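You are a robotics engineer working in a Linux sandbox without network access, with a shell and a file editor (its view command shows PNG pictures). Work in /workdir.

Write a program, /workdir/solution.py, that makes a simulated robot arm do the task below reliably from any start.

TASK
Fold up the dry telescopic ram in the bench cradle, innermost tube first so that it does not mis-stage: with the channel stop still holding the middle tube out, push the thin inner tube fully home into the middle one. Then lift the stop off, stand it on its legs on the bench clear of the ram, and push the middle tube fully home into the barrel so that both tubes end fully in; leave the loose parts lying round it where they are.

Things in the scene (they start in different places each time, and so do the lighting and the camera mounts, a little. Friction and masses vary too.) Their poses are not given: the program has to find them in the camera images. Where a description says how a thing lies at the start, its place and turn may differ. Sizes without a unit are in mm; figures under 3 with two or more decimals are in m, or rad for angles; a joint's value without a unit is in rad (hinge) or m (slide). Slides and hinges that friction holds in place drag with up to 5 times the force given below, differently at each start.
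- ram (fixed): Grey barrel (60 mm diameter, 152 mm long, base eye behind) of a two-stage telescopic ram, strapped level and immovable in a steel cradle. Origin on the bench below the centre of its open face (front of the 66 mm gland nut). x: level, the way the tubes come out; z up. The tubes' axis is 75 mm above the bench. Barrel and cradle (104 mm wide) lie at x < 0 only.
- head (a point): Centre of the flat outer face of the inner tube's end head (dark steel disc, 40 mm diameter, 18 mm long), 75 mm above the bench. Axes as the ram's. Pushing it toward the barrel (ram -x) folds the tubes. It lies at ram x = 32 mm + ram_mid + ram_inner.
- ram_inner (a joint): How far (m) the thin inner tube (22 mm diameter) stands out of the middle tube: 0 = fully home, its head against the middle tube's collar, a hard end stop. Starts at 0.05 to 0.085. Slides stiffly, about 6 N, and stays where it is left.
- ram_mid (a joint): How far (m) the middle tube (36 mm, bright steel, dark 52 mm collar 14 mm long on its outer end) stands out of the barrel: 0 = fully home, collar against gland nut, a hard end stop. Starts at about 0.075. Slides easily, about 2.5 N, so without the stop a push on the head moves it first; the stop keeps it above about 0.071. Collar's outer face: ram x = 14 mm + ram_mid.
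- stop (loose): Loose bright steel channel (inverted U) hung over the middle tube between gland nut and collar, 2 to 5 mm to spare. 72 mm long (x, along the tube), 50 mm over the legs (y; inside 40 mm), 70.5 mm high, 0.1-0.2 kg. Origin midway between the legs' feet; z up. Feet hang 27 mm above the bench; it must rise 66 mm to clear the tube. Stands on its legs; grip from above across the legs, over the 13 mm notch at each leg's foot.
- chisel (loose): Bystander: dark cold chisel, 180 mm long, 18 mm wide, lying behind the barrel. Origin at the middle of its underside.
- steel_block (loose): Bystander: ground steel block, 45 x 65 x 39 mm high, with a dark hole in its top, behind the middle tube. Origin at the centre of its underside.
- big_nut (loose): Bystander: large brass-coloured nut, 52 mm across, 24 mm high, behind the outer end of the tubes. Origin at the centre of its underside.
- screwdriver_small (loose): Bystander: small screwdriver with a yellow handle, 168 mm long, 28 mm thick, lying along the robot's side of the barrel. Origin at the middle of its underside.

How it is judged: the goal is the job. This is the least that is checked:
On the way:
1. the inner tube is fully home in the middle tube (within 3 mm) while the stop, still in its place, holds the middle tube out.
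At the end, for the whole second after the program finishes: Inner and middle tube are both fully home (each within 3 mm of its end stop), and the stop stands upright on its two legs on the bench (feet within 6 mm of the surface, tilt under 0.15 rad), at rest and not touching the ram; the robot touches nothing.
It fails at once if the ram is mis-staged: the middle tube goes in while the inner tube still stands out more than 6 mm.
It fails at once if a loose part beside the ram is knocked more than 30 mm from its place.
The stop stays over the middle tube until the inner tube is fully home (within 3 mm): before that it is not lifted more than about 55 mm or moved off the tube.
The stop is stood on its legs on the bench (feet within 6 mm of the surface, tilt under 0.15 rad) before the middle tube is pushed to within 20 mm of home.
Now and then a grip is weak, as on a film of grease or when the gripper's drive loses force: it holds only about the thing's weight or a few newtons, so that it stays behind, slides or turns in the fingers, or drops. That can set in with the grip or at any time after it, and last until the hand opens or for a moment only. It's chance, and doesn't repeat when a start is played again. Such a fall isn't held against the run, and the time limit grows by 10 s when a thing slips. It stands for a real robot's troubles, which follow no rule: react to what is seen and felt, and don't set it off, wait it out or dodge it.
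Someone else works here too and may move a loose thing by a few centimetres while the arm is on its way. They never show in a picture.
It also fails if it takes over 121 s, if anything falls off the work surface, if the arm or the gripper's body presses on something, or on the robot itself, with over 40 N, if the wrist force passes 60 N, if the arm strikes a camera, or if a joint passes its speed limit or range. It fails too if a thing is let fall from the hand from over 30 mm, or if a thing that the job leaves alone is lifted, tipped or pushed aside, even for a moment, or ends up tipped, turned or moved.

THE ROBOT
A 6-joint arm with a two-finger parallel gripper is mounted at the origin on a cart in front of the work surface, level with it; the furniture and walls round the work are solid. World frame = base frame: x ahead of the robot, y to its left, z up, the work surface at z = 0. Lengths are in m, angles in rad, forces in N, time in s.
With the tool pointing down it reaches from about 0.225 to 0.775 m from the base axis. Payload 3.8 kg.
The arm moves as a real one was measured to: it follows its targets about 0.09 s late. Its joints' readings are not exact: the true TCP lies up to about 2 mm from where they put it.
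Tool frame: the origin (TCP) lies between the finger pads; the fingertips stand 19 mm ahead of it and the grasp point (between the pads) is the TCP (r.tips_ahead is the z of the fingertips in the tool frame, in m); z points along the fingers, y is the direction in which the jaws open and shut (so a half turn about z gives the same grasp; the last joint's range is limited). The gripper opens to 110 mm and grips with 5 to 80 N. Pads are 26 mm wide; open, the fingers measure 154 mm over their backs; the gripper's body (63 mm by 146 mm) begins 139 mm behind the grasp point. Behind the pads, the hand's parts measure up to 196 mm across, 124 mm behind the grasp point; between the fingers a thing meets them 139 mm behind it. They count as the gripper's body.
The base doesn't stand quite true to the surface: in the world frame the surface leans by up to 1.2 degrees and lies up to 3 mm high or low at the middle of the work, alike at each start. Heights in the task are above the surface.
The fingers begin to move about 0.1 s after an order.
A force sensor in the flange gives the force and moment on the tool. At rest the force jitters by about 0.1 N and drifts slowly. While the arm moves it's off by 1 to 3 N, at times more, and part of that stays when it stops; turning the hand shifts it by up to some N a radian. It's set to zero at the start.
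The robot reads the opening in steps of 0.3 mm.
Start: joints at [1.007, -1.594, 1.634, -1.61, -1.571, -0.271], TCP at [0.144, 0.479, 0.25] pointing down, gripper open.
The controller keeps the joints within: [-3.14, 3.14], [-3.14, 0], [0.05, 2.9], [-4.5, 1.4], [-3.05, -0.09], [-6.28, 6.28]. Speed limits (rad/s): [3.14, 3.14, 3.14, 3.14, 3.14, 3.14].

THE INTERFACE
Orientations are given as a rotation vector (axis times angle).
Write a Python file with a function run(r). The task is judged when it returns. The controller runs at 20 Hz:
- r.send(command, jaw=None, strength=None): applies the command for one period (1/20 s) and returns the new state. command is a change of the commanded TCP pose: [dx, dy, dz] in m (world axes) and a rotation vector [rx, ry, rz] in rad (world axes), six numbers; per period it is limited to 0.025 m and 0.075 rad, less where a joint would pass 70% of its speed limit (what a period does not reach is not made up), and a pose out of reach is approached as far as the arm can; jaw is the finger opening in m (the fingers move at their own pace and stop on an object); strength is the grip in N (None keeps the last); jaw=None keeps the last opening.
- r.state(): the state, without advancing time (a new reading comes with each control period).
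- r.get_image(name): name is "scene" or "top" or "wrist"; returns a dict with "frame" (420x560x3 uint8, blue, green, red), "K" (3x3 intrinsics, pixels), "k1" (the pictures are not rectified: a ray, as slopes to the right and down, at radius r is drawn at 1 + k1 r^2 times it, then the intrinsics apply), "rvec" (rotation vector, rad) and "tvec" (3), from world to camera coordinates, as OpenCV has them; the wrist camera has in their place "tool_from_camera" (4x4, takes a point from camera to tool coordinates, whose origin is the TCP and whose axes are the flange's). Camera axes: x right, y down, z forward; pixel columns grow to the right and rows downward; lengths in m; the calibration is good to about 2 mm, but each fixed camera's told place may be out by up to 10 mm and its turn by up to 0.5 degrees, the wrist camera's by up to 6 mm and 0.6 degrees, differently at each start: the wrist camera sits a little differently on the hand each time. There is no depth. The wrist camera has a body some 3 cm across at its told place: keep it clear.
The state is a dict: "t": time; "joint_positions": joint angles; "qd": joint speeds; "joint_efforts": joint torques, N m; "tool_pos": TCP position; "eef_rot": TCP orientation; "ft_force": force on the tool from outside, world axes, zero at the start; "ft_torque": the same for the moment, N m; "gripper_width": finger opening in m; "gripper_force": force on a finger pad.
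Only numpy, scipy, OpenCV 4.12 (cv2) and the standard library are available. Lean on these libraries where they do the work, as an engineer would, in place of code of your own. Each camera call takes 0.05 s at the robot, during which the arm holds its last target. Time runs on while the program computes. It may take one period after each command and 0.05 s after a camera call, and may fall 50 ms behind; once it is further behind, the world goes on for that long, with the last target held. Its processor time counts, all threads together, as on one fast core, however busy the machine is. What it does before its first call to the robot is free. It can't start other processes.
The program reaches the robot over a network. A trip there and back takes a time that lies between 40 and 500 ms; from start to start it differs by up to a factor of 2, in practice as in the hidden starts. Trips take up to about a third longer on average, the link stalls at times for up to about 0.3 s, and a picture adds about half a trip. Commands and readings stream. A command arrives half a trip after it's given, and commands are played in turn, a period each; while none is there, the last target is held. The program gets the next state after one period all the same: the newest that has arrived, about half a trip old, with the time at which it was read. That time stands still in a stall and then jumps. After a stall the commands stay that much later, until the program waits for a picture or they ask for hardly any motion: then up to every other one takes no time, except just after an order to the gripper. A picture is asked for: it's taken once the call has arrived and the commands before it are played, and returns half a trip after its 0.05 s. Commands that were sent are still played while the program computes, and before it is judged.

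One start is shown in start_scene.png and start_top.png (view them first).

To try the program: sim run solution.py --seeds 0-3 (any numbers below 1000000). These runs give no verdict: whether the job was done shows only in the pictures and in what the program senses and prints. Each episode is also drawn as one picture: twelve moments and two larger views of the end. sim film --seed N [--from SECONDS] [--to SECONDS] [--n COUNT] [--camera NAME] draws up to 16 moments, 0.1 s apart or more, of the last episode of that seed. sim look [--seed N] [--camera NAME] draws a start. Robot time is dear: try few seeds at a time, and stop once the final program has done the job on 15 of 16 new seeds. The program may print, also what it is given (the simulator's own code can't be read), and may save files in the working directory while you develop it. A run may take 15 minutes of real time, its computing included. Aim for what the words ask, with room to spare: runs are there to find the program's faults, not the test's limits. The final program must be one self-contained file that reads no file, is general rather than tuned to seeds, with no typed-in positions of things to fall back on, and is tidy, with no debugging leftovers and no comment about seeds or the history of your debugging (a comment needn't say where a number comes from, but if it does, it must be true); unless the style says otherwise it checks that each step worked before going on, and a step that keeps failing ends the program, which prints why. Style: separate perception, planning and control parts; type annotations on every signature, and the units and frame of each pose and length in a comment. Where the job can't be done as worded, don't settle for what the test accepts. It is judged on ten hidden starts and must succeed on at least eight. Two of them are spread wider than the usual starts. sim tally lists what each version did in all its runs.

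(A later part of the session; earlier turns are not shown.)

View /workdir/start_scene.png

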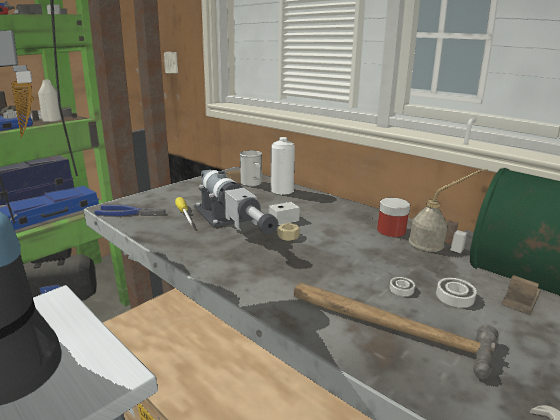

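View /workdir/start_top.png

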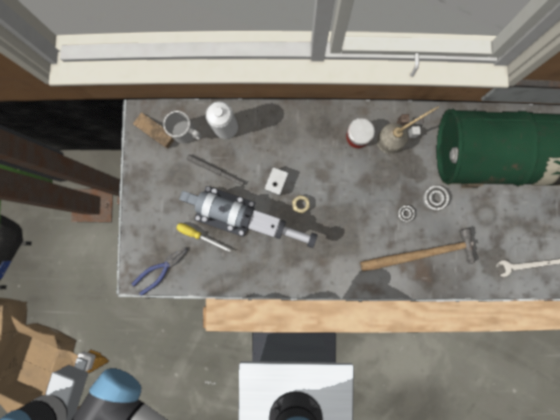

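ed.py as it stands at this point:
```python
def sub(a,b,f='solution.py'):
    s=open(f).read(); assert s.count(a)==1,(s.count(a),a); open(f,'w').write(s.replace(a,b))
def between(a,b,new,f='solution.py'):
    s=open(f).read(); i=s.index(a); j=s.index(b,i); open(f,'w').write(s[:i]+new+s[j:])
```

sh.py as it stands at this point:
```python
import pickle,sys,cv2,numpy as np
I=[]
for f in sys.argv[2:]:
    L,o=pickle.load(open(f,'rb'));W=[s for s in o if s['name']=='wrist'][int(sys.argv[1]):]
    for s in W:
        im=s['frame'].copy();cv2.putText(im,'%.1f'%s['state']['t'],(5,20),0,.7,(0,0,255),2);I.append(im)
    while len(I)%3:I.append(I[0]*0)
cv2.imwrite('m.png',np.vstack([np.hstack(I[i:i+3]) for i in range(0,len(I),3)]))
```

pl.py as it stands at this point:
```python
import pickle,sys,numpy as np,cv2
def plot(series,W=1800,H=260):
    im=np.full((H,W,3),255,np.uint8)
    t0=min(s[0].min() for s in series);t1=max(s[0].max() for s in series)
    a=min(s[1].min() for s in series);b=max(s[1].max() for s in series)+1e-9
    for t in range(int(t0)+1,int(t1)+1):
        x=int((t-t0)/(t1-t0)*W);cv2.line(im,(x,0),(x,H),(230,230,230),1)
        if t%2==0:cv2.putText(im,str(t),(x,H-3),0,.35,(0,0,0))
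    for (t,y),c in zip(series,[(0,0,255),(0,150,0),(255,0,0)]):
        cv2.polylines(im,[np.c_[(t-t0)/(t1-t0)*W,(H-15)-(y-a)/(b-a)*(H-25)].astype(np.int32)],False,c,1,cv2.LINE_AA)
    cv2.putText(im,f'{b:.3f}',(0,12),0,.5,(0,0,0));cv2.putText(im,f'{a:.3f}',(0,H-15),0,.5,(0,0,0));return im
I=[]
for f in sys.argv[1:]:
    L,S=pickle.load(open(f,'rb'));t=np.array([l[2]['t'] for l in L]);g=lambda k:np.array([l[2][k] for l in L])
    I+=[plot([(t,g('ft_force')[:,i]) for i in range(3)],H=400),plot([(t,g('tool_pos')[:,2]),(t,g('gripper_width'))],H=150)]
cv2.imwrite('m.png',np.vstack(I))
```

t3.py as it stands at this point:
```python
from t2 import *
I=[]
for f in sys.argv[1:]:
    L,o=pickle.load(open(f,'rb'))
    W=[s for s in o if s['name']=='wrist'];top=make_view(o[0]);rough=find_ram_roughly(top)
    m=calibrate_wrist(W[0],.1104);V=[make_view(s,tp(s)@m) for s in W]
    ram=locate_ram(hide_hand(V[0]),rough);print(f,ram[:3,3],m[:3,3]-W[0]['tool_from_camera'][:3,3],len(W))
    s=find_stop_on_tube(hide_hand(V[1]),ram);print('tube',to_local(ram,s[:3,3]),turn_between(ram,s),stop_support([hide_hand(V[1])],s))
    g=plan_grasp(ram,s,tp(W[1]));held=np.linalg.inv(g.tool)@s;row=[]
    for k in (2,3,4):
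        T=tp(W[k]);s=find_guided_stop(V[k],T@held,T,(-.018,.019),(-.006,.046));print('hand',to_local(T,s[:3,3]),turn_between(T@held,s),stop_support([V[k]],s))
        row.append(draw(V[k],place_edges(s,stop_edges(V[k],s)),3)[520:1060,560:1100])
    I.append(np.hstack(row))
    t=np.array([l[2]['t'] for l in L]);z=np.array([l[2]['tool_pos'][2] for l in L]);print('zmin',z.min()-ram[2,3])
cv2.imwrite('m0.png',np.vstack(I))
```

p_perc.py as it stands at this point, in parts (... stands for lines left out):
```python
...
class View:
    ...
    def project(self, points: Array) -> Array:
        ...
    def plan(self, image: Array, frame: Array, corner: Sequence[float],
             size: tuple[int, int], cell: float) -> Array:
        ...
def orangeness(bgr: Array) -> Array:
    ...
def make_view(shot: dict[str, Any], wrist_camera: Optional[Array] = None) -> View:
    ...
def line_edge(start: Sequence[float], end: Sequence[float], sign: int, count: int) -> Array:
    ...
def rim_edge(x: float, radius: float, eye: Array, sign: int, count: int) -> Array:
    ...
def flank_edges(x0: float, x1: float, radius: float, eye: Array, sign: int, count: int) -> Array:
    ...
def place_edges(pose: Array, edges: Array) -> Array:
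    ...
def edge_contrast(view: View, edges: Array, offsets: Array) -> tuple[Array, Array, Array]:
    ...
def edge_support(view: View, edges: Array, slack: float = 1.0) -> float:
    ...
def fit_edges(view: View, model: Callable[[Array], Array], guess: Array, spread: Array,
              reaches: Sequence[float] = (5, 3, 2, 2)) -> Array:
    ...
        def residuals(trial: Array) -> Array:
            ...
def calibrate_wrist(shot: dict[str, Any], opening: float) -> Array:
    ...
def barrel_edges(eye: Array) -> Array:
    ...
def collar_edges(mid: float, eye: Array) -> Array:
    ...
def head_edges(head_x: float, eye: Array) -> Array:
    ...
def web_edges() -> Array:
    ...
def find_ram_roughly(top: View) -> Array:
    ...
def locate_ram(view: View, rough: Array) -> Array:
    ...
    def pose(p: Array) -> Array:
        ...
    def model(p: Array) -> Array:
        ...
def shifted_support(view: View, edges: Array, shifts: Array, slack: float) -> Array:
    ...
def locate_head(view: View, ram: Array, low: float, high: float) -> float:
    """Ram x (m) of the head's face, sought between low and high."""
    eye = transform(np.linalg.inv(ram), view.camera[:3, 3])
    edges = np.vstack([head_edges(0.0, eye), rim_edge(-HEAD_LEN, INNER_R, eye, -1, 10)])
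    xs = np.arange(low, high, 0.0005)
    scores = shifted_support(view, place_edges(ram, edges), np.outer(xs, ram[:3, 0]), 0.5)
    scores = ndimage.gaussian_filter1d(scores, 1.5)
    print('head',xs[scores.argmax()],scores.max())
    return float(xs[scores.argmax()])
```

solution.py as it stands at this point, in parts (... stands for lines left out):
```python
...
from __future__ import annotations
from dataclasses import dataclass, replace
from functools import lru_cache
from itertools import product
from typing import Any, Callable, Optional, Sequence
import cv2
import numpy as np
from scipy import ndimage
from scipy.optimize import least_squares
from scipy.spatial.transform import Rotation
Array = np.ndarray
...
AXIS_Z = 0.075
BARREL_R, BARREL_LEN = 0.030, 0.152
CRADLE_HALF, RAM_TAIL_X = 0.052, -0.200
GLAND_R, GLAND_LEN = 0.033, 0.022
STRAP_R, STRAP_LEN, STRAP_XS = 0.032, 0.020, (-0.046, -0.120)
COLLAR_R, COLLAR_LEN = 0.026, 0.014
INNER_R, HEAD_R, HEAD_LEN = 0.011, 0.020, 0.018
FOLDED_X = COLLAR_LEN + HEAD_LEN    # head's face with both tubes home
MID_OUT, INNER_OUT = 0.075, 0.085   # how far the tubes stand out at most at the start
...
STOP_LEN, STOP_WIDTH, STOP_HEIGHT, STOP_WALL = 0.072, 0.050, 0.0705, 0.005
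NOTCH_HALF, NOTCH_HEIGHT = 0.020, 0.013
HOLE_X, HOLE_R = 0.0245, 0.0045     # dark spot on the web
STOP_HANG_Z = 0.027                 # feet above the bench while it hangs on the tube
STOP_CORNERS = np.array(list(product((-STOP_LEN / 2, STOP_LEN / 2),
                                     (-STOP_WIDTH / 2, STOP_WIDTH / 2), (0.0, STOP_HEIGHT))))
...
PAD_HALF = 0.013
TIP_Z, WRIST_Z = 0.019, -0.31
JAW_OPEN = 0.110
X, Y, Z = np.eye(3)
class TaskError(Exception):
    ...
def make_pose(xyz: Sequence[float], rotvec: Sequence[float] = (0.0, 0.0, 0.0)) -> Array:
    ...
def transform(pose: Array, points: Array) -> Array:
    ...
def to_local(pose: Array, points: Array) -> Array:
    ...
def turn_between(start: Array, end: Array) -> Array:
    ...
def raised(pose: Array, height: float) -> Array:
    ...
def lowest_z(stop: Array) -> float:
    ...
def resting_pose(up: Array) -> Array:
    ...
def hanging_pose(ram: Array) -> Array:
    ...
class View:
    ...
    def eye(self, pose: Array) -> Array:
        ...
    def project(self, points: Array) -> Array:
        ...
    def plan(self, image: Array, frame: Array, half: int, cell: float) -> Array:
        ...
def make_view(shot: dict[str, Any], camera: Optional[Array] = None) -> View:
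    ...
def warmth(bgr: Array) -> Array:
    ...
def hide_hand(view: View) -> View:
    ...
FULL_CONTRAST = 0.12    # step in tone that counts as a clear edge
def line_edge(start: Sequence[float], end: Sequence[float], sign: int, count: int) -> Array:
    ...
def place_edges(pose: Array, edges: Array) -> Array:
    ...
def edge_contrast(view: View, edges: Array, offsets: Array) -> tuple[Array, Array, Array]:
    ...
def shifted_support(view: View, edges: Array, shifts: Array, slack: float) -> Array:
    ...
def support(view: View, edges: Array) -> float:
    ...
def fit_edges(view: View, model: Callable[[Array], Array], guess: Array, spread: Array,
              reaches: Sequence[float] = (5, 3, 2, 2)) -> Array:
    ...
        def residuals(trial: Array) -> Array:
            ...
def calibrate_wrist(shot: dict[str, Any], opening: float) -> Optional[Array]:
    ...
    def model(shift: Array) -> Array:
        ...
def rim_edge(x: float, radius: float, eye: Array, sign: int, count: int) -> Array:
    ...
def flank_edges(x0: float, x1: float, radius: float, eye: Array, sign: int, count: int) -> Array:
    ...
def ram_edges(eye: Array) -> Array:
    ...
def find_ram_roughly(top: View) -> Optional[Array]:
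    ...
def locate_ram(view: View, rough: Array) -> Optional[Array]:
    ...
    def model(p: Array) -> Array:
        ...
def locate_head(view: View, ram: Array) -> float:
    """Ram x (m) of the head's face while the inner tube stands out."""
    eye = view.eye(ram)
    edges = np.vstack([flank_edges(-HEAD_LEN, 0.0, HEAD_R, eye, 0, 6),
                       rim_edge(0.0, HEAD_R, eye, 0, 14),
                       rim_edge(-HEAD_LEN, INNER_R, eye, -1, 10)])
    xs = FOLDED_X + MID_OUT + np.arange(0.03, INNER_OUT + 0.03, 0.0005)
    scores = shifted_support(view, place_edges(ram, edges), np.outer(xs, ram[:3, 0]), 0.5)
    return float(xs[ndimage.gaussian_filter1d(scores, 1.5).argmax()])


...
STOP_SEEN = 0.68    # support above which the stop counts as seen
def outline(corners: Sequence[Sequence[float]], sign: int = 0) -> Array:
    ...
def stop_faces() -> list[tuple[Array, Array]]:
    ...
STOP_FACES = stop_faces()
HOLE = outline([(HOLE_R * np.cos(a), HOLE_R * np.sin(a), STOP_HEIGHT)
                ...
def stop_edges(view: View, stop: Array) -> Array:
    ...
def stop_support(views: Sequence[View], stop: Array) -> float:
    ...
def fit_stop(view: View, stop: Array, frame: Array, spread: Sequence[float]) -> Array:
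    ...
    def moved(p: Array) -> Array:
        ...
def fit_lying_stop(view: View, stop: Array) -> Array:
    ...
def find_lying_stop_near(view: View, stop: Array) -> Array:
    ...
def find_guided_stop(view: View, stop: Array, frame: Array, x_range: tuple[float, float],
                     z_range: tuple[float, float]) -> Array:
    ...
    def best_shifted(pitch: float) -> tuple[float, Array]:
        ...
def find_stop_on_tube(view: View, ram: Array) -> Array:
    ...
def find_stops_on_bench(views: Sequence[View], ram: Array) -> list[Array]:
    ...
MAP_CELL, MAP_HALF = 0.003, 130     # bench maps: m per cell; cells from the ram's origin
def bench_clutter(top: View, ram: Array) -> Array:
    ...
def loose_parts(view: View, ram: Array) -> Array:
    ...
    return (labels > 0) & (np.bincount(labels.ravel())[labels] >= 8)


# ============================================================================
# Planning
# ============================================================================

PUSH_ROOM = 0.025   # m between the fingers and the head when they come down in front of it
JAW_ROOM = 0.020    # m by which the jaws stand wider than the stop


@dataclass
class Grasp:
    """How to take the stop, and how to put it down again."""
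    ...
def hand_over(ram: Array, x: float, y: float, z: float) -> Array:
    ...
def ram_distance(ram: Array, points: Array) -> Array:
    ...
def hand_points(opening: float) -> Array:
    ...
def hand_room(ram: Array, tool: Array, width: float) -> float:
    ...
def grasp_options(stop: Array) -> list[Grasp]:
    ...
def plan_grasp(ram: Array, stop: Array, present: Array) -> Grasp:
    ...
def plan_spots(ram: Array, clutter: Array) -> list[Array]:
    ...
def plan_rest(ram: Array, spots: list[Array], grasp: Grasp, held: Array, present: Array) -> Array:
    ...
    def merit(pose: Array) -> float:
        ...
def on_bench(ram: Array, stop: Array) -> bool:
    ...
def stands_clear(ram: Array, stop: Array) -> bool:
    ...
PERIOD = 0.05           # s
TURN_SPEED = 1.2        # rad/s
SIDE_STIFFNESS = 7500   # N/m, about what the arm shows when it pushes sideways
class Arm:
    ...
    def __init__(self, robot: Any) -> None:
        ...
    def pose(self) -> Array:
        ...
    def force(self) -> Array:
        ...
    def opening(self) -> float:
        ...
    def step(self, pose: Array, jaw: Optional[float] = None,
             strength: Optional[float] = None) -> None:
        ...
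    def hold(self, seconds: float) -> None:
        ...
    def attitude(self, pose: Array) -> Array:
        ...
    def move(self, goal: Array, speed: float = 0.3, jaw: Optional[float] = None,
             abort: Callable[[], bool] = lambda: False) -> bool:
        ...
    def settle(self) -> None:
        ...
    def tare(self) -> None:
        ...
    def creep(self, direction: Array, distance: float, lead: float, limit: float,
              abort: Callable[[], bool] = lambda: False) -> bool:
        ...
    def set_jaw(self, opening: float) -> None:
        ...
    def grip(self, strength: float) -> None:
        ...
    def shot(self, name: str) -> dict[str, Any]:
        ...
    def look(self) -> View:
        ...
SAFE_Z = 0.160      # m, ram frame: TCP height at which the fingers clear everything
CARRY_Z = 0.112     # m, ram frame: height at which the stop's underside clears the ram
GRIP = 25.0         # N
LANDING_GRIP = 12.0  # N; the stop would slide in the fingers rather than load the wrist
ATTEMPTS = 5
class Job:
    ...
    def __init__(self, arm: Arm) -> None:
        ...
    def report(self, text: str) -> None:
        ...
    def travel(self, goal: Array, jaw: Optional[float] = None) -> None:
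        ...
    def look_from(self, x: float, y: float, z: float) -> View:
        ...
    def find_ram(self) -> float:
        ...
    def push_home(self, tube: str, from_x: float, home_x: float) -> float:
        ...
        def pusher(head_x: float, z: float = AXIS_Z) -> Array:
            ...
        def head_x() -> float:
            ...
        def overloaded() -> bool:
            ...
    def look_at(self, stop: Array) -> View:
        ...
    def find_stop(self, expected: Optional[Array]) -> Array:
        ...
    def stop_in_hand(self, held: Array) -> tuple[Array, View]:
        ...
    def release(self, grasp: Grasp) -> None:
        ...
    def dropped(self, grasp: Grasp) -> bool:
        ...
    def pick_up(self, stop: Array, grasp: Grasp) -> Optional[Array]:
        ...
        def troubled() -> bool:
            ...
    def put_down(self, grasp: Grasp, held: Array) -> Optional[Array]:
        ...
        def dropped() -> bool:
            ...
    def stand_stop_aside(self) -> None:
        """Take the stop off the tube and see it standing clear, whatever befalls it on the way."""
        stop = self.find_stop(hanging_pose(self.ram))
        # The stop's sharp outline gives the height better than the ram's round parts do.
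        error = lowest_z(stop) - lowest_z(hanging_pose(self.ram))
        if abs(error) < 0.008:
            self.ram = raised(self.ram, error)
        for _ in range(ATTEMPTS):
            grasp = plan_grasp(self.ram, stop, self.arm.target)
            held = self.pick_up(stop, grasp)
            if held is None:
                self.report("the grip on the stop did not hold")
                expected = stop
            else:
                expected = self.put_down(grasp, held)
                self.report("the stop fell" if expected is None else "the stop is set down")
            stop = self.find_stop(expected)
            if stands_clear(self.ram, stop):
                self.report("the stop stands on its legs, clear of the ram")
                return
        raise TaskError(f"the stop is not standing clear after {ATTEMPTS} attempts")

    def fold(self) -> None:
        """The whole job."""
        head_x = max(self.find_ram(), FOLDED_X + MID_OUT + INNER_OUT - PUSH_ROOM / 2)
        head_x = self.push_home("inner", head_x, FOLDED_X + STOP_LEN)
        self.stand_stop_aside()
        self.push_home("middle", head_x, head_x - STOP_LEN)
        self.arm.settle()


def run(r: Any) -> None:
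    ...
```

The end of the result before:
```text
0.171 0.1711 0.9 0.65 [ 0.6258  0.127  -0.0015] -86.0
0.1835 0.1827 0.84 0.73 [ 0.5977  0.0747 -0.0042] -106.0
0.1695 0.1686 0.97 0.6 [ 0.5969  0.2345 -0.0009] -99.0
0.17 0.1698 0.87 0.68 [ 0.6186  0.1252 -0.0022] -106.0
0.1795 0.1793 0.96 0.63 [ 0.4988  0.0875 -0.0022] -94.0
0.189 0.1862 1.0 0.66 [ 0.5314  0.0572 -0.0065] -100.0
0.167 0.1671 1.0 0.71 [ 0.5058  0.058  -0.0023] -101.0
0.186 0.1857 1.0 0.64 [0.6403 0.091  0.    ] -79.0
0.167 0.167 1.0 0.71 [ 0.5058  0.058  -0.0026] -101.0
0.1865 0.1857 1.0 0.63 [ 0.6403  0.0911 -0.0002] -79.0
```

```bash
cd /workdir; python3 - <<'E'
from ed import *
sub('''    return float(xs[ndimage.gaussian_filter1d(scores, 1.5).argmax()])
''','''    scores = ndimage.gaussian_filter1d(scores, 1.5)
    return float(xs[scores > scores.max() - 0.1].max())
''')
sub('''"""Ram x (m) of the head's face while the inner tube stands out."""''','''"""Ram x (m) of the head's face while the inner tube stands out; in doubt, the farther out."""''')
sub('''        head_x = max(self.find_ram(), FOLDED_X + MID_OUT + INNER_OUT - PUSH_ROOM / 2)
''','''        head_x = self.find_ram()
''')
sub("PUSH_ROOM = 0.025 ","PUSH_ROOM = 0.022 ")
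E
t(){ (cat solution.py; echo "DZ,DL=$2,$3"; cat drop.py rec.py) > dev_$1.py; sim run dev_$1.py --seeds $1; }
t 10 0.078 0; t 11 0.06 0.07
```

```text
seed 10: ran (53.57 s, 1.03 s of it while the program computed)
  peaks (forces smoothed over 0.04 s; joint_speed as a share of its limit): {'wrist_N': 27.66, 'joint_speed': 0.36}
  printed:
     14.9 s  inner tube home: drag 13 N, end stop -1.5 mm from where it was expected
    DROP 22.775
     38.8 s  the stop is set down
     41.1 s  the stop stands on its legs, clear of the ram
     51.1 s  middle tube home: drag 5 N, end stop +0.2 mm from where it was expected
    d/r_1799214683817.pk
seed 10 drawn, picture: /workdir/pics/film_14_10.png
1 run
seed 11: ran (49.35 s, 3.26 s of it while the program computed)
  peaks (forces smoothed over 0.04 s; joint_speed as a share of its limit): {'wrist_N': 24.52, 'joint_speed': 0.25}
  printed:
     16.7 s  inner tube home: drag 9 N, end stop -1.5 mm from where it was expected
    DROP 27.475
     28.3 s  the stop fell
     35.8 s  the stop stands on its legs, clear of the ram
     47.0 s  middle tube home: drag 9 N, end stop -0.6 mm from where it was expected
    d/r_1799214727718.pk
seed 11 drawn, picture: /workdir/pics/film_15_11.png
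1 run
```

```bash
cd /workdir; python3 sh.py 2 d/r_1799214683817.pk d/r_1799214727718.pk; cp m.png m0.png; python3 pl.py d/r_1799214683817.pk; python3 t3.py d/r_1799214683817.pk;python3 sh.py 2 d/r_1799214683817.pk d/r_1799214727718.pk; cp m.png m1.png; python3 pl.py d/r_1799214683817.pk
```

View /workdir/m1.png

View /workdir/m.png

```text
d/r_1799214683817.pk [0.5805 0.1285 0.0003] [-0.0031 -0.0036 -0.0007] 6
tube [ 0.0363 -0.0005  0.0217] [ 0.      0.     -0.0043] 0.9498097154829238
hand [ 0.0007 -0.      0.0435] [0.     0.     0.0038] 0.8914206107457479
hand [0.0409 0.0003 0.0862] [-0.7381  0.1739  0.0031] 0.9049192905426026
hand [0.0409 0.0001 0.0866] [-0.7411  0.1571  0.0017] 0.9963266160753039
zmin 0.06689470317421616
```

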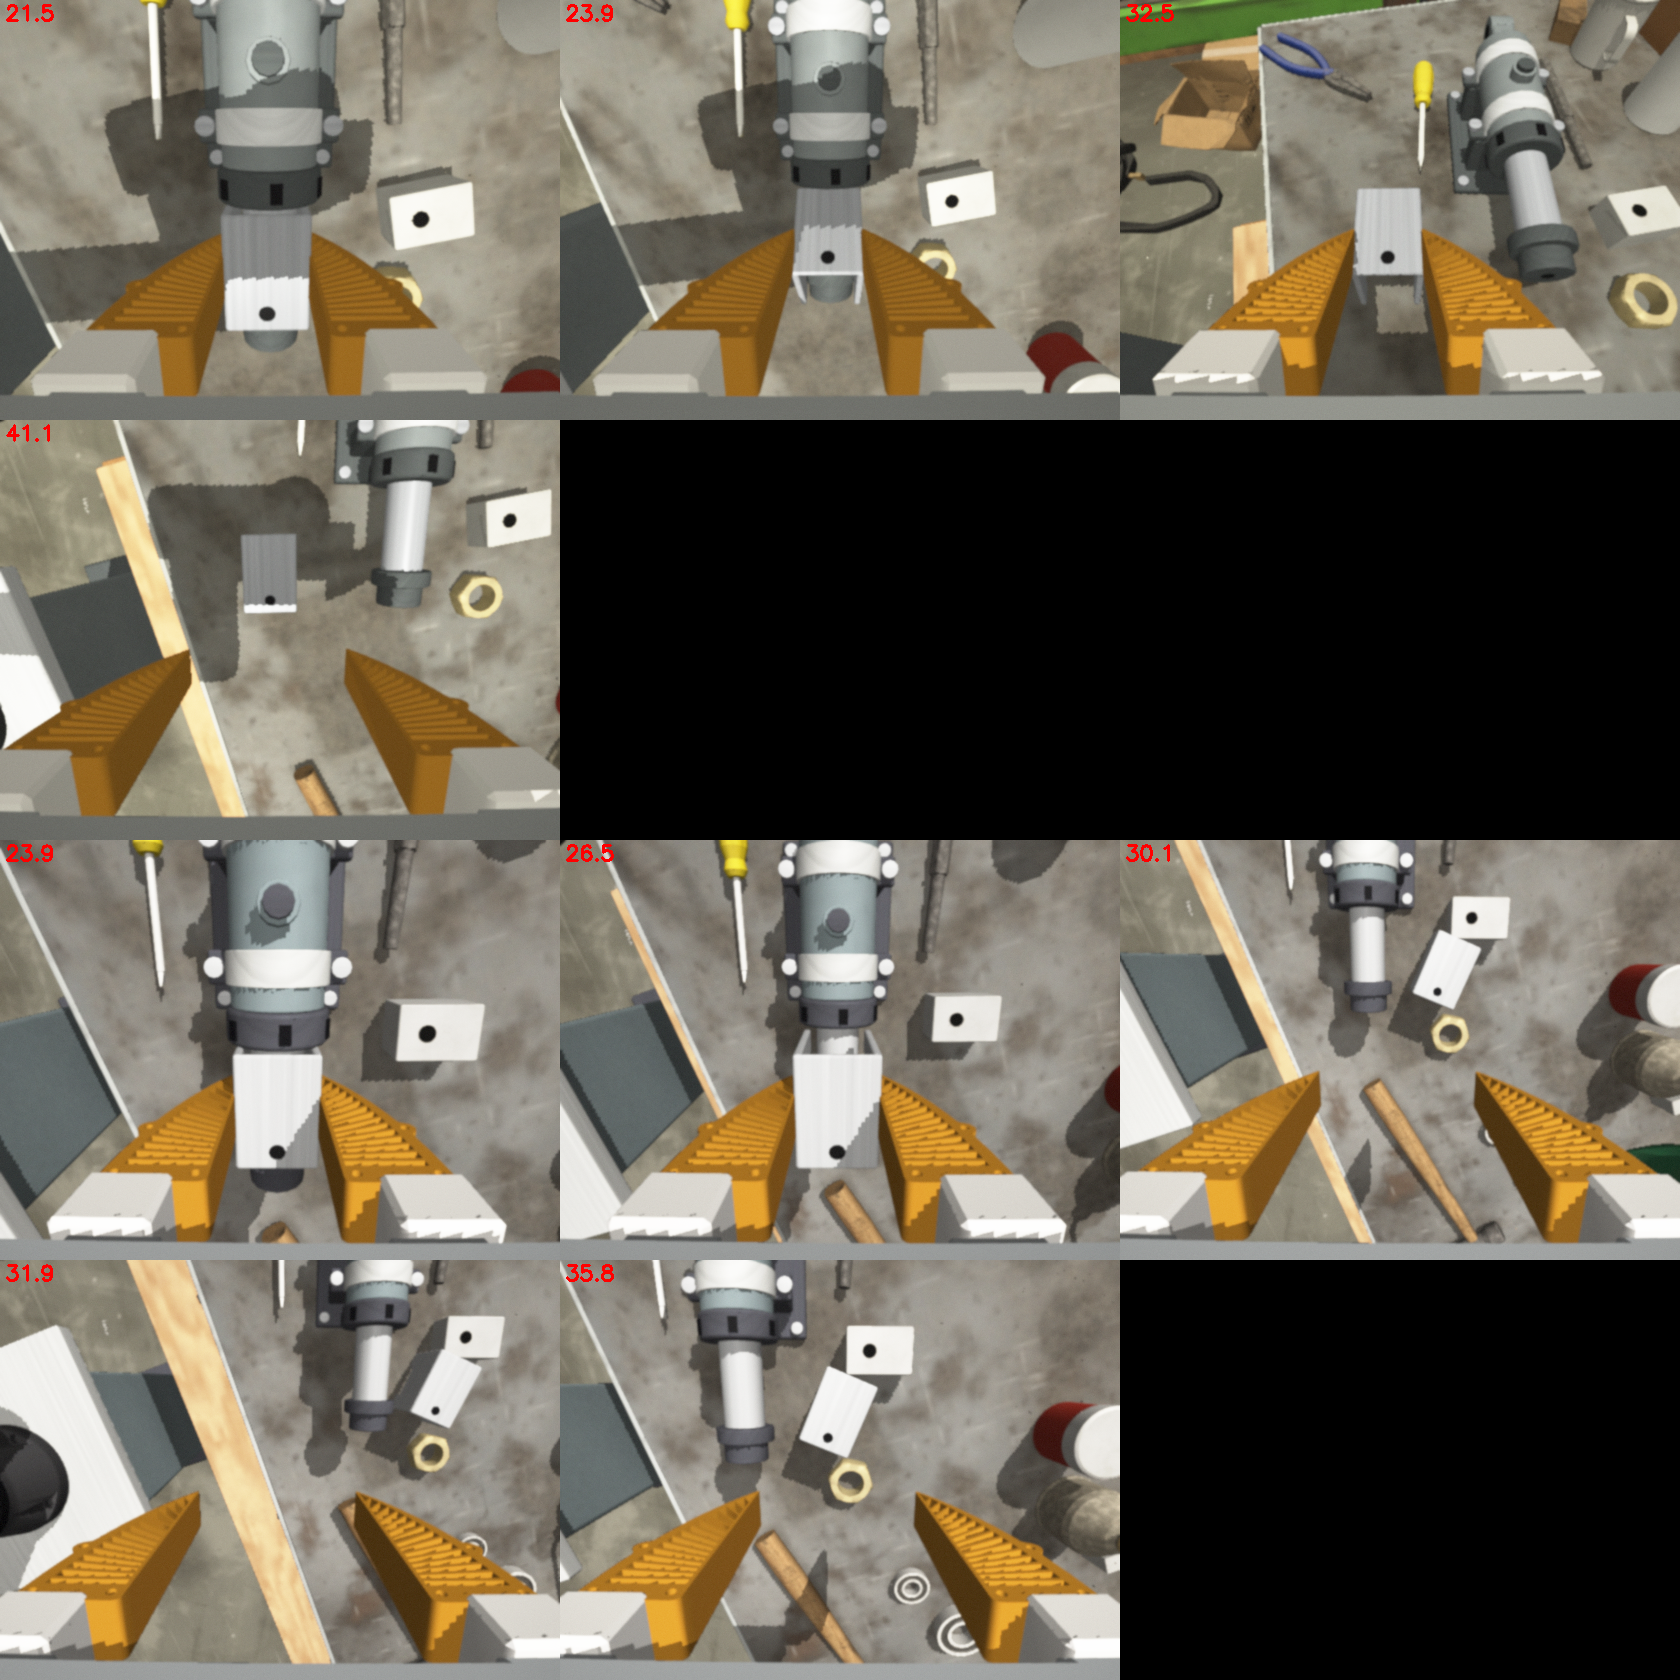

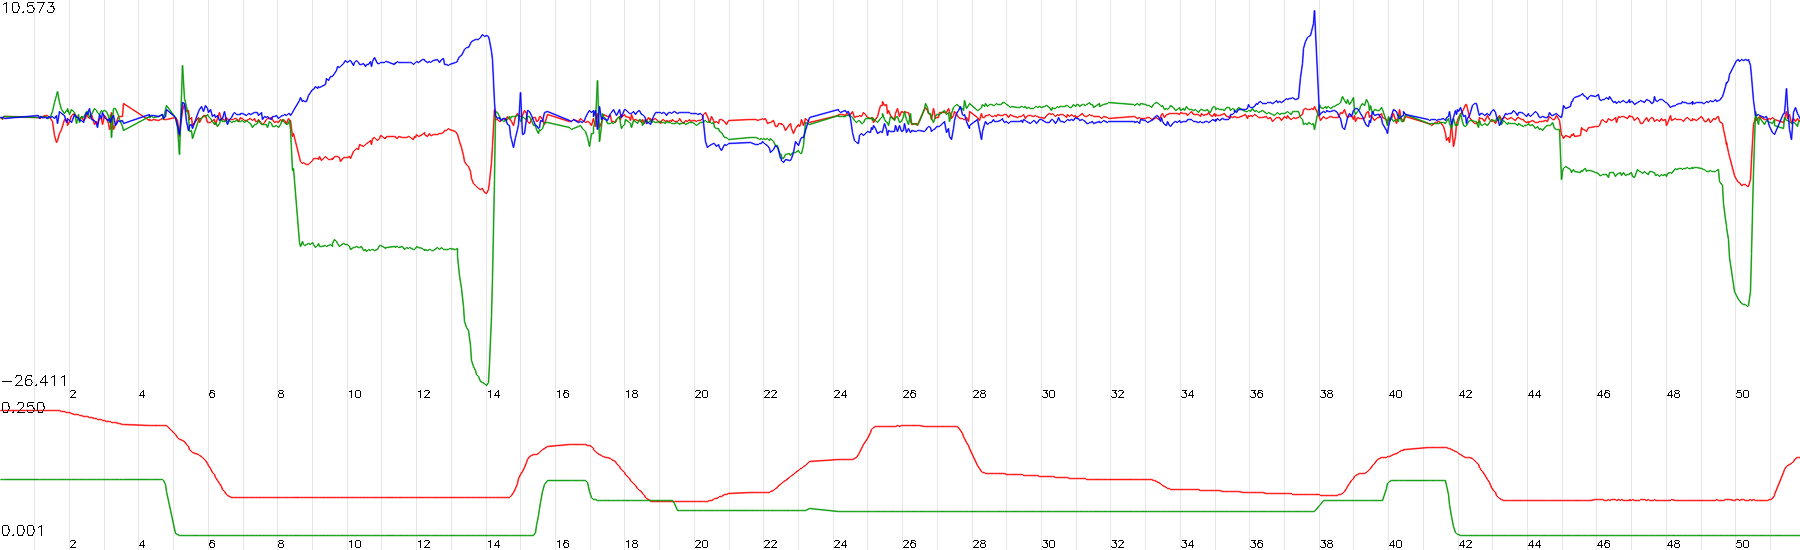

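```bash
cd /workdir; python3 - <<'E'
from ed import *
sub("if abs(error) < 0.008:","if abs(error) < 0.012:")
E
awk 'length>100{print FILENAME": "FNR": "length}' solution.py; wc -l solution.py; sed -n '/^# Control/,$p' solution.py
```

```text
solution.py: 493: 102
solution.py: 614: 102
1062 solution.py
# Control
# ============================================================================

PERIOD = 0.05           # s
TURN_SPEED = 1.2        # rad/s
SIDE_STIFFNESS = 7500   # N/m, about what the arm shows when it pushes sideways


class Arm:
    """Cartesian moves, gripper and cameras. Readings arrive late, so every move that is meant
    to end in contact goes through creep()."""

    def __init__(self, robot: Any) -> None:
        self.robot = robot
        self.state: dict[str, Any] = robot.state()
        self.target = self.pose()               # commanded tool pose, world frame
        self.neutral = make_pose(np.zeros(3), self.state["eef_rot"])    # pointing down
        self.bias = np.zeros(3)                 # N, world frame
        self.mount: Optional[Array] = None      # wrist camera pose, tool frame

    def pose(self) -> Array:
        """Measured tool pose, world frame."""
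        return make_pose(self.state["tool_pos"], self.state["eef_rot"])

    def force(self) -> Array:
        """Force on the tool since the last tare (N, world frame)."""
        return self.state["ft_force"] - self.bias

    def opening(self) -> float:
        """Measured finger opening (m)."""
        return self.state["gripper_width"]

    def step(self, pose: Array, jaw: Optional[float] = None,
             strength: Optional[float] = None) -> None:
        """Command a tool pose (world frame), opening (m) and grip (N) for one period."""
        change = np.r_[pose[:3, 3] - self.target[:3, 3], turn_between(self.target, pose)]
        self.state = self.robot.send(change, jaw=jaw, strength=strength)
        self.target = pose

    def hold(self, seconds: float) -> None:
        """Keep the commanded pose."""
        for _ in range(round(seconds / PERIOD)):
            self.step(self.target)

    def attitude(self, pose: Array) -> Array:
        """A tool pose's tilt about world x and y, and its twist about z, from neutral (rad).
        Moving evenly in these keeps the hand near upright and its last joint in range."""
        turn = Rotation.from_rotvec(turn_between(self.neutral, pose))
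        twist = 2.0 * np.arctan2(*turn.as_quat(canonical=True)[2:])
        return np.r_[(turn * Rotation.from_rotvec(-twist * Z)).as_rotvec()[:2], twist]

    def move(self, goal: Array, speed: float = 0.3, jaw: Optional[float] = None,
             abort: Callable[[], bool] = lambda: False) -> bool:
        """Go straight to a tool pose (world frame) at up to speed (m/s); False if aborted."""
        start, attitude = self.target[:3, 3], self.attitude(self.target)
        shift, turn = goal[:3, 3] - start, self.attitude(goal) - attitude
        distance, angle = np.linalg.norm(shift), np.linalg.norm(turn[:2]) + abs(turn[2])
        ramp = 0.3      # s
        cruise = max(distance / speed, angle / TURN_SPEED, min(ramp, 100 * distance))
        steps = max(1, int(np.ceil(cruise / PERIOD)))
        ease = np.hanning(min(steps, round(ramp / PERIOD)) + 2)[1:-1]
        pace = np.convolve(np.ones(steps), ease)
        for share in np.cumsum(pace) / pace.sum():
            tilt_x, tilt_y, twist = attitude + share * turn
            pose = (make_pose(start + share * shift, (tilt_x, tilt_y, 0.0))
                    @ make_pose(np.zeros(3), twist * Z) @ self.neutral)
            self.step(pose, jaw)
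            if abort():
                return False
        return True

    def settle(self) -> None:
        """Wait until the readings show the arm at rest at the commanded pose, or held off it."""
        still_since = self.state["t"]
        for _ in range(round(3.0 / PERIOD)):
            self.step(self.target)
            if np.abs(self.state["qd"]).max() > 0.02:
                still_since = self.state["t"]
            arrived = np.linalg.norm(self.target[:3, 3] - self.state["tool_pos"]) < 0.0004
            if self.state["t"] - still_since > (0.04 if arrived else 0.5):
                return

    def tare(self) -> None:
        """Come to rest in free space and take the force there as zero."""
        self.settle()
        if np.linalg.norm(self.target[:3, 3] - self.state["tool_pos"]) > 0.003:
            raise TaskError("the arm is blocked or cannot reach its target")
        self.bias = self.state["ft_force"]

    def creep(self, direction: Array, distance: float, lead: float, limit: float,
              abort: Callable[[], bool] = lambda: False) -> bool:
        """Advance along a unit direction (world frame) by up to distance (m); True as soon as
        that is resisted with limit (N). The command never runs more than lead (m) ahead of the
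        measured pose, which bounds the force however late the readings are."""
        start, done = self.target, 0.0
        deadline = self.state["t"] + 4.0 + distance / 0.0015
        while self.state["t"] < deadline and not abort():
            if -self.force() @ direction > limit:
                return True
            reached = (self.state["tool_pos"] - start[:3, 3]) @ direction
            if reached > distance - 0.0005:
                break
            done = max(done, min(done + 0.006 * PERIOD, reached + lead, distance))
            self.step(make_pose(done * direction) @ start)
        return False

    def set_jaw(self, opening: float) -> None:
        """Open or shut the empty fingers to opening (m) and wait for them."""
        for _ in range(round(2.5 / PERIOD)):
            self.step(self.target, jaw=opening)
            if abs(self.opening() - opening) < 0.003:
                return
        raise TaskError("the fingers are blocked")

    def grip(self, strength: float) -> None:
        """Shut the fingers with strength (N) and wait until they stop."""
        start = width = self.opening()
        changed = self.state["t"]
        for _ in range(round(2.5 / PERIOD)):
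            self.step(self.target, jaw=0.0, strength=strength)
            if abs(self.opening() - width) > 0.0005:
                width, changed = self.opening(), self.state["t"]
            if width < start - 0.005 and self.state["t"] - changed > 0.2:
                return

    def shot(self, name: str) -> dict[str, Any]:
        """Picture from a camera, once the arm has come to rest."""
        self.hold(0.3)
        shot = self.robot.get_image(name)
        self.state = self.robot.state()
        return shot

    def look(self) -> View:
        """View from the calibrated wrist camera."""
        shot = self.shot("wrist")
        return make_view(shot, self.pose() @ self.mount)


# ============================================================================
# The job
# ============================================================================

SAFE_Z = 0.160      # m, ram frame: TCP height at which the fingers clear everything
CARRY_Z = 0.112     # m, ram frame: height at which the stop's underside clears the ram
GRIP = 25.0         # N
LANDING_GRIP = 12.0  # N; the stop would slide in the fingers rather than load the wrist
ATTEMPTS = 5


class Job:
    """The steps of the job, each of them checked."""

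    def __init__(self, arm: Arm) -> None:
        self.arm = arm
        self.ram = np.eye(4)                    # ram pose, world frame
        self.clutter = np.zeros((0, 0), bool)   # bench map, ram frame

    def report(self, text: str) -> None:
        """Print a line of progress."""
        print(f"{self.arm.state['t']:5.1f} s  {text}")

    def travel(self, goal: Array, jaw: Optional[float] = None) -> None:
        """Take the empty hand to a tool pose (world frame) above the ram's height."""
        below = self.ram[2, 3] + SAFE_Z - self.arm.target[2, 3]
        if below > 0.002:
            self.arm.move(raised(self.arm.target, below), 0.2)
        self.arm.move(goal, jaw=jaw)

    def look_from(self, x: float, y: float, z: float) -> View:
        """Wrist view with the open hand at (x, y, z) (m, ram frame)."""
        self.travel(hand_over(self.ram, x, y, z), JAW_OPEN)
        return hide_hand(self.arm.look())

    def find_ram(self) -> float:
        """Find the ram and map the bench round it; returns the ram x (m) of the head's face."""
        top = make_view(self.arm.shot("top"))
        rough = find_ram_roughly(top)
        if rough is None:
            raise TaskError("no ram in the top camera's picture")
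        for x, y, z in ((0.05, 0.0, 0.22), (0.08, -0.03, 0.24), (0.11, 0.02, 0.26)):
            self.arm.move(hand_over(rough, x, y, z))
            shot = self.arm.shot("wrist")
            self.arm.mount = calibrate_wrist(shot, self.arm.opening())
            if self.arm.mount is None:
                continue
            view = hide_hand(make_view(shot, self.arm.pose() @ self.arm.mount))
            ram = locate_ram(view, rough)
            if ram is not None:
                self.ram = ram
                top = replace(top, camera=make_pose(ram[:3, 3] - rough[:3, 3]) @ top.camera)
                self.clutter = bench_clutter(top, ram)
                return locate_head(view, ram)
        raise TaskError("the wrist camera does not show the ram with its stop")

    def push_home(self, tube: str, from_x: float, home_x: float) -> float:
        """Push the head with the side of the shut fingers, from beyond from_x to the end stop
        expected at home_x; returns where that was felt (all m, ram x of the head's face)."""
        arm, inward = self.arm, -self.ram[:3, 0]

        def pusher(head_x: float, z: float = AXIS_Z) -> Array:
            return hand_over(self.ram, head_x + PAD_HALF, 0.0, z)

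        def head_x() -> float:
            return to_local(self.ram, arm.state["tool_pos"])[0] - PAD_HALF

        loads: list[float] = []

        def overloaded() -> bool:
            loads.append(-arm.force() @ inward)
            return loads[-1] > 38.0

        self.travel(pusher(from_x + PUSH_ROOM, SAFE_Z), jaw=0.0)
        arm.move(pusher(from_x + PUSH_ROOM), 0.12)
        arm.tare()
        arm.move(pusher(home_x + 0.002), 0.022, abort=overloaded)
        drag = float(np.median(loads[-20:]))
        arm.settle()
        for limit in (min(drag + 10.0, 42.0), 42.0):
            bend = (arm.target[:3, 3] - arm.state["tool_pos"]) @ inward
            lead = bend + (limit + 5.0 + arm.force() @ inward) / SIDE_STIFFNESS
            room = head_x() - home_x + 0.012 - bend
            blocked = arm.creep(inward, room, lead, limit)
            felt_x = head_x()
            if not blocked or felt_x < home_x + 0.003:
                break
        arm.move(pusher(felt_x + 0.012), 0.05)
        arm.move(pusher(felt_x + 0.012, SAFE_Z), 0.2)
        if not blocked or abs(felt_x - home_x) > 0.005:
            raise TaskError(f"the {tube} tube's end stop was not felt where it should be "
                            f"({1000 * (felt_x - home_x):+.0f} mm)")
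        self.report(f"{tube} tube home: drag {drag:.0f} N, "
                    f"end stop {1000 * (felt_x - home_x):+.1f} mm from where it was expected")
        return felt_x

    def look_at(self, stop: Array) -> View:
        """Wrist view of a stop expected at that pose."""
        x, y, _ = to_local(self.ram, transform(stop, STOP_HEIGHT / 2 * Z))
        return self.look_from(x + 0.06, y, 0.18)

    def find_stop(self, expected: Optional[Array]) -> Array:
        """Pose of the stop: looked for where it is expected, then all round the ram."""
        if expected is not None:
            view = self.look_at(expected)
            stop = (find_lying_stop_near(view, expected) if on_bench(self.ram, expected)
                    else find_stop_on_tube(view, self.ram))
            if stop_support([view], stop) > STOP_SEEN + 0.1:
                return stop
        for x in (0.14, 0.08, 0.22):
            views = [self.look_from(x, y, 0.24) for y in (0.03, -0.10)]
            poses = [find_stop_on_tube(views[0], self.ram), *find_stops_on_bench(views, self.ram)]
            stop = max(poses, key=lambda pose: stop_support(views, pose))
            if stop_support(views, stop) < STOP_SEEN:
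                continue
            if not on_bench(self.ram, stop):
                return stop
            views.append(self.look_at(stop))
            poses = [fit_lying_stop(views[-1], pose) for pose in poses[1:]]
            return max(poses, key=lambda pose: stop_support(views, pose))
        raise TaskError("the stop is nowhere to be seen")

    def stop_in_hand(self, held: Array) -> tuple[Array, View]:
        """The stop's pose in the tool frame, last known as `held`, and the view it was seen in."""
        view, tool = self.arm.look(), self.arm.pose()
        stop = find_guided_stop(view, tool @ held, tool, (-0.018, 0.019), (-0.006, 0.046))
        seen = stop_support([view], stop) > 0.55
        return (np.linalg.inv(tool) @ stop if seen else held), view

    def release(self, grasp: Grasp) -> None:
        """Open the fingers and draw them back."""
        self.arm.set_jaw(grasp.width + JAW_ROOM)
        self.arm.move(self.arm.target @ make_pose(-0.06 * Z), 0.15)

    def dropped(self, grasp: Grasp) -> bool:
        """Whether the fingers have shut further than the stop would let them."""
        return self.arm.opening() < grasp.width - 0.008

    def pick_up(self, stop: Array, grasp: Grasp) -> Optional[Array]:
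        """Lift the stop clear of the ram; its pose in the tool frame, or None if it slipped."""
        arm = self.arm
        before = grasp.tool @ make_pose(-0.06 * Z)
        self.travel(raised(before, max(0.0, self.ram[2, 3] + SAFE_Z - before[2, 3])),
                    grasp.width + JAW_ROOM)
        if grasp.tool[2, 2] > -0.99:
            arm.move(before, 0.15)
        arm.move(grasp.tool, 0.08)
        arm.tare()
        arm.grip(GRIP)

        def troubled() -> bool:
            return self.dropped(grasp) or np.linalg.norm(arm.force()) > 30.0

        # A grip that slips in a short first lift can still be given up without a fall.
        held = np.linalg.inv(grasp.tool) @ stop
        if abs(arm.opening() - grasp.width) < 0.006:
            lifted = arm.move(raised(grasp.tool, 0.018), 0.03, abort=troubled)
            held, _ = self.stop_in_hand(held)
            if lifted and lowest_z(arm.target @ held) - lowest_z(stop) > 0.010:
                rise = self.ram[2, 3] + CARRY_Z - lowest_z(arm.target @ held)
                if arm.move(raised(arm.target, rise), 0.06, abort=troubled):
                    return held
                if not self.dropped(grasp):
                    raise TaskError("the stop jammed on its way up")
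        self.release(grasp)
        return None

    def put_down(self, grasp: Grasp, held: Array) -> Optional[Array]:
        """Carry the stop, at `held` in the tool frame, to a free spot and set it down; returns
        the pose in which it was left, or None if it fell."""
        arm, bench_z = self.arm, self.ram[2, 3]

        def dropped() -> bool:
            return self.dropped(grasp)

        held, view = self.stop_in_hand(held)
        if dropped():
            return None
        parts = loose_parts(hide_hand(view), self.ram)
        spots = plan_spots(self.ram, self.clutter | parts)
        rest = plan_rest(self.ram, spots, grasp, held, arm.target)
        landing = rest @ np.linalg.inv(held)
        # Above this height (m) fingers that have lost the stop would shut over its top.
        escape = transform(rest, STOP_CORNERS)[:, 2].max() - transform(landing, TIP_Z * Z)[2]
        high = raised(arm.target, max(0.0, bench_z + CARRY_Z - lowest_z(arm.target @ held)))
        across = make_pose((*(landing - high)[:2, 3], 0.0)) @ high
        route = [high, across, raised(landing, high[2, 3] - landing[2, 3]),
                 raised(landing, max(escape, 0.03) + 0.007)]
        if not all(arm.move(pose, 0.15, abort=dropped) for pose in route):
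            return None
        arm.tare()
        touched = arm.creep(-Z, 0.012, 0.0022, 5.0, dropped)
        held, _ = self.stop_in_hand(held)
        if dropped():
            return None
        arm.step(arm.target, strength=LANDING_GRIP)
        if not touched:
            arm.move(raised(rest @ np.linalg.inv(held), 0.006), 0.05, abort=dropped)
            arm.settle()
        arm.creep(-Z, max(0.0, lowest_z(arm.target @ held) - bench_z) + 0.008, 0.0016, 5.0, dropped)
        if dropped():
            return None
        if lowest_z(arm.target @ held) > bench_z + 0.015:
            raise TaskError("something is in the way under the stop")
        self.release(grasp)
        return rest

    def stand_stop_aside(self) -> None:
        """Take the stop off the tube and see it standing clear, whatever befalls it on the way."""
        stop = self.find_stop(hanging_pose(self.ram))
        # The stop's sharp outline gives the height better than the ram's round parts do.
        error = lowest_z(stop) - lowest_z(hanging_pose(self.ram))
        if abs(error) < 0.012:
            self.ram = raised(self.ram, error)
        for _ in range(ATTEMPTS):
            grasp = plan_grasp(self.ram, stop, self.arm.target)
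            held = self.pick_up(stop, grasp)
            if held is None:
                self.report("the grip on the stop did not hold")
                expected = stop
            else:
                expected = self.put_down(grasp, held)
                self.report("the stop fell" if expected is None else "the stop is set down")
            stop = self.find_stop(expected)
            if stands_clear(self.ram, stop):
                self.report("the stop stands on its legs, clear of the ram")
                return
        raise TaskError(f"the stop is not standing clear after {ATTEMPTS} attempts")

    def fold(self) -> None:
        """The whole job."""
        head_x = self.find_ram()
        head_x = self.push_home("inner", head_x, FOLDED_X + STOP_LEN)
        self.stand_stop_aside()
        self.push_home("middle", head_x, head_x - STOP_LEN)
        self.arm.settle()


def run(r: Any) -> None:
    """Entry point: fold the ram, or say why not."""
    try:
        Job(Arm(r)).fold()
    except TaskError as error:
        print(f"Stopped: {error}")
```

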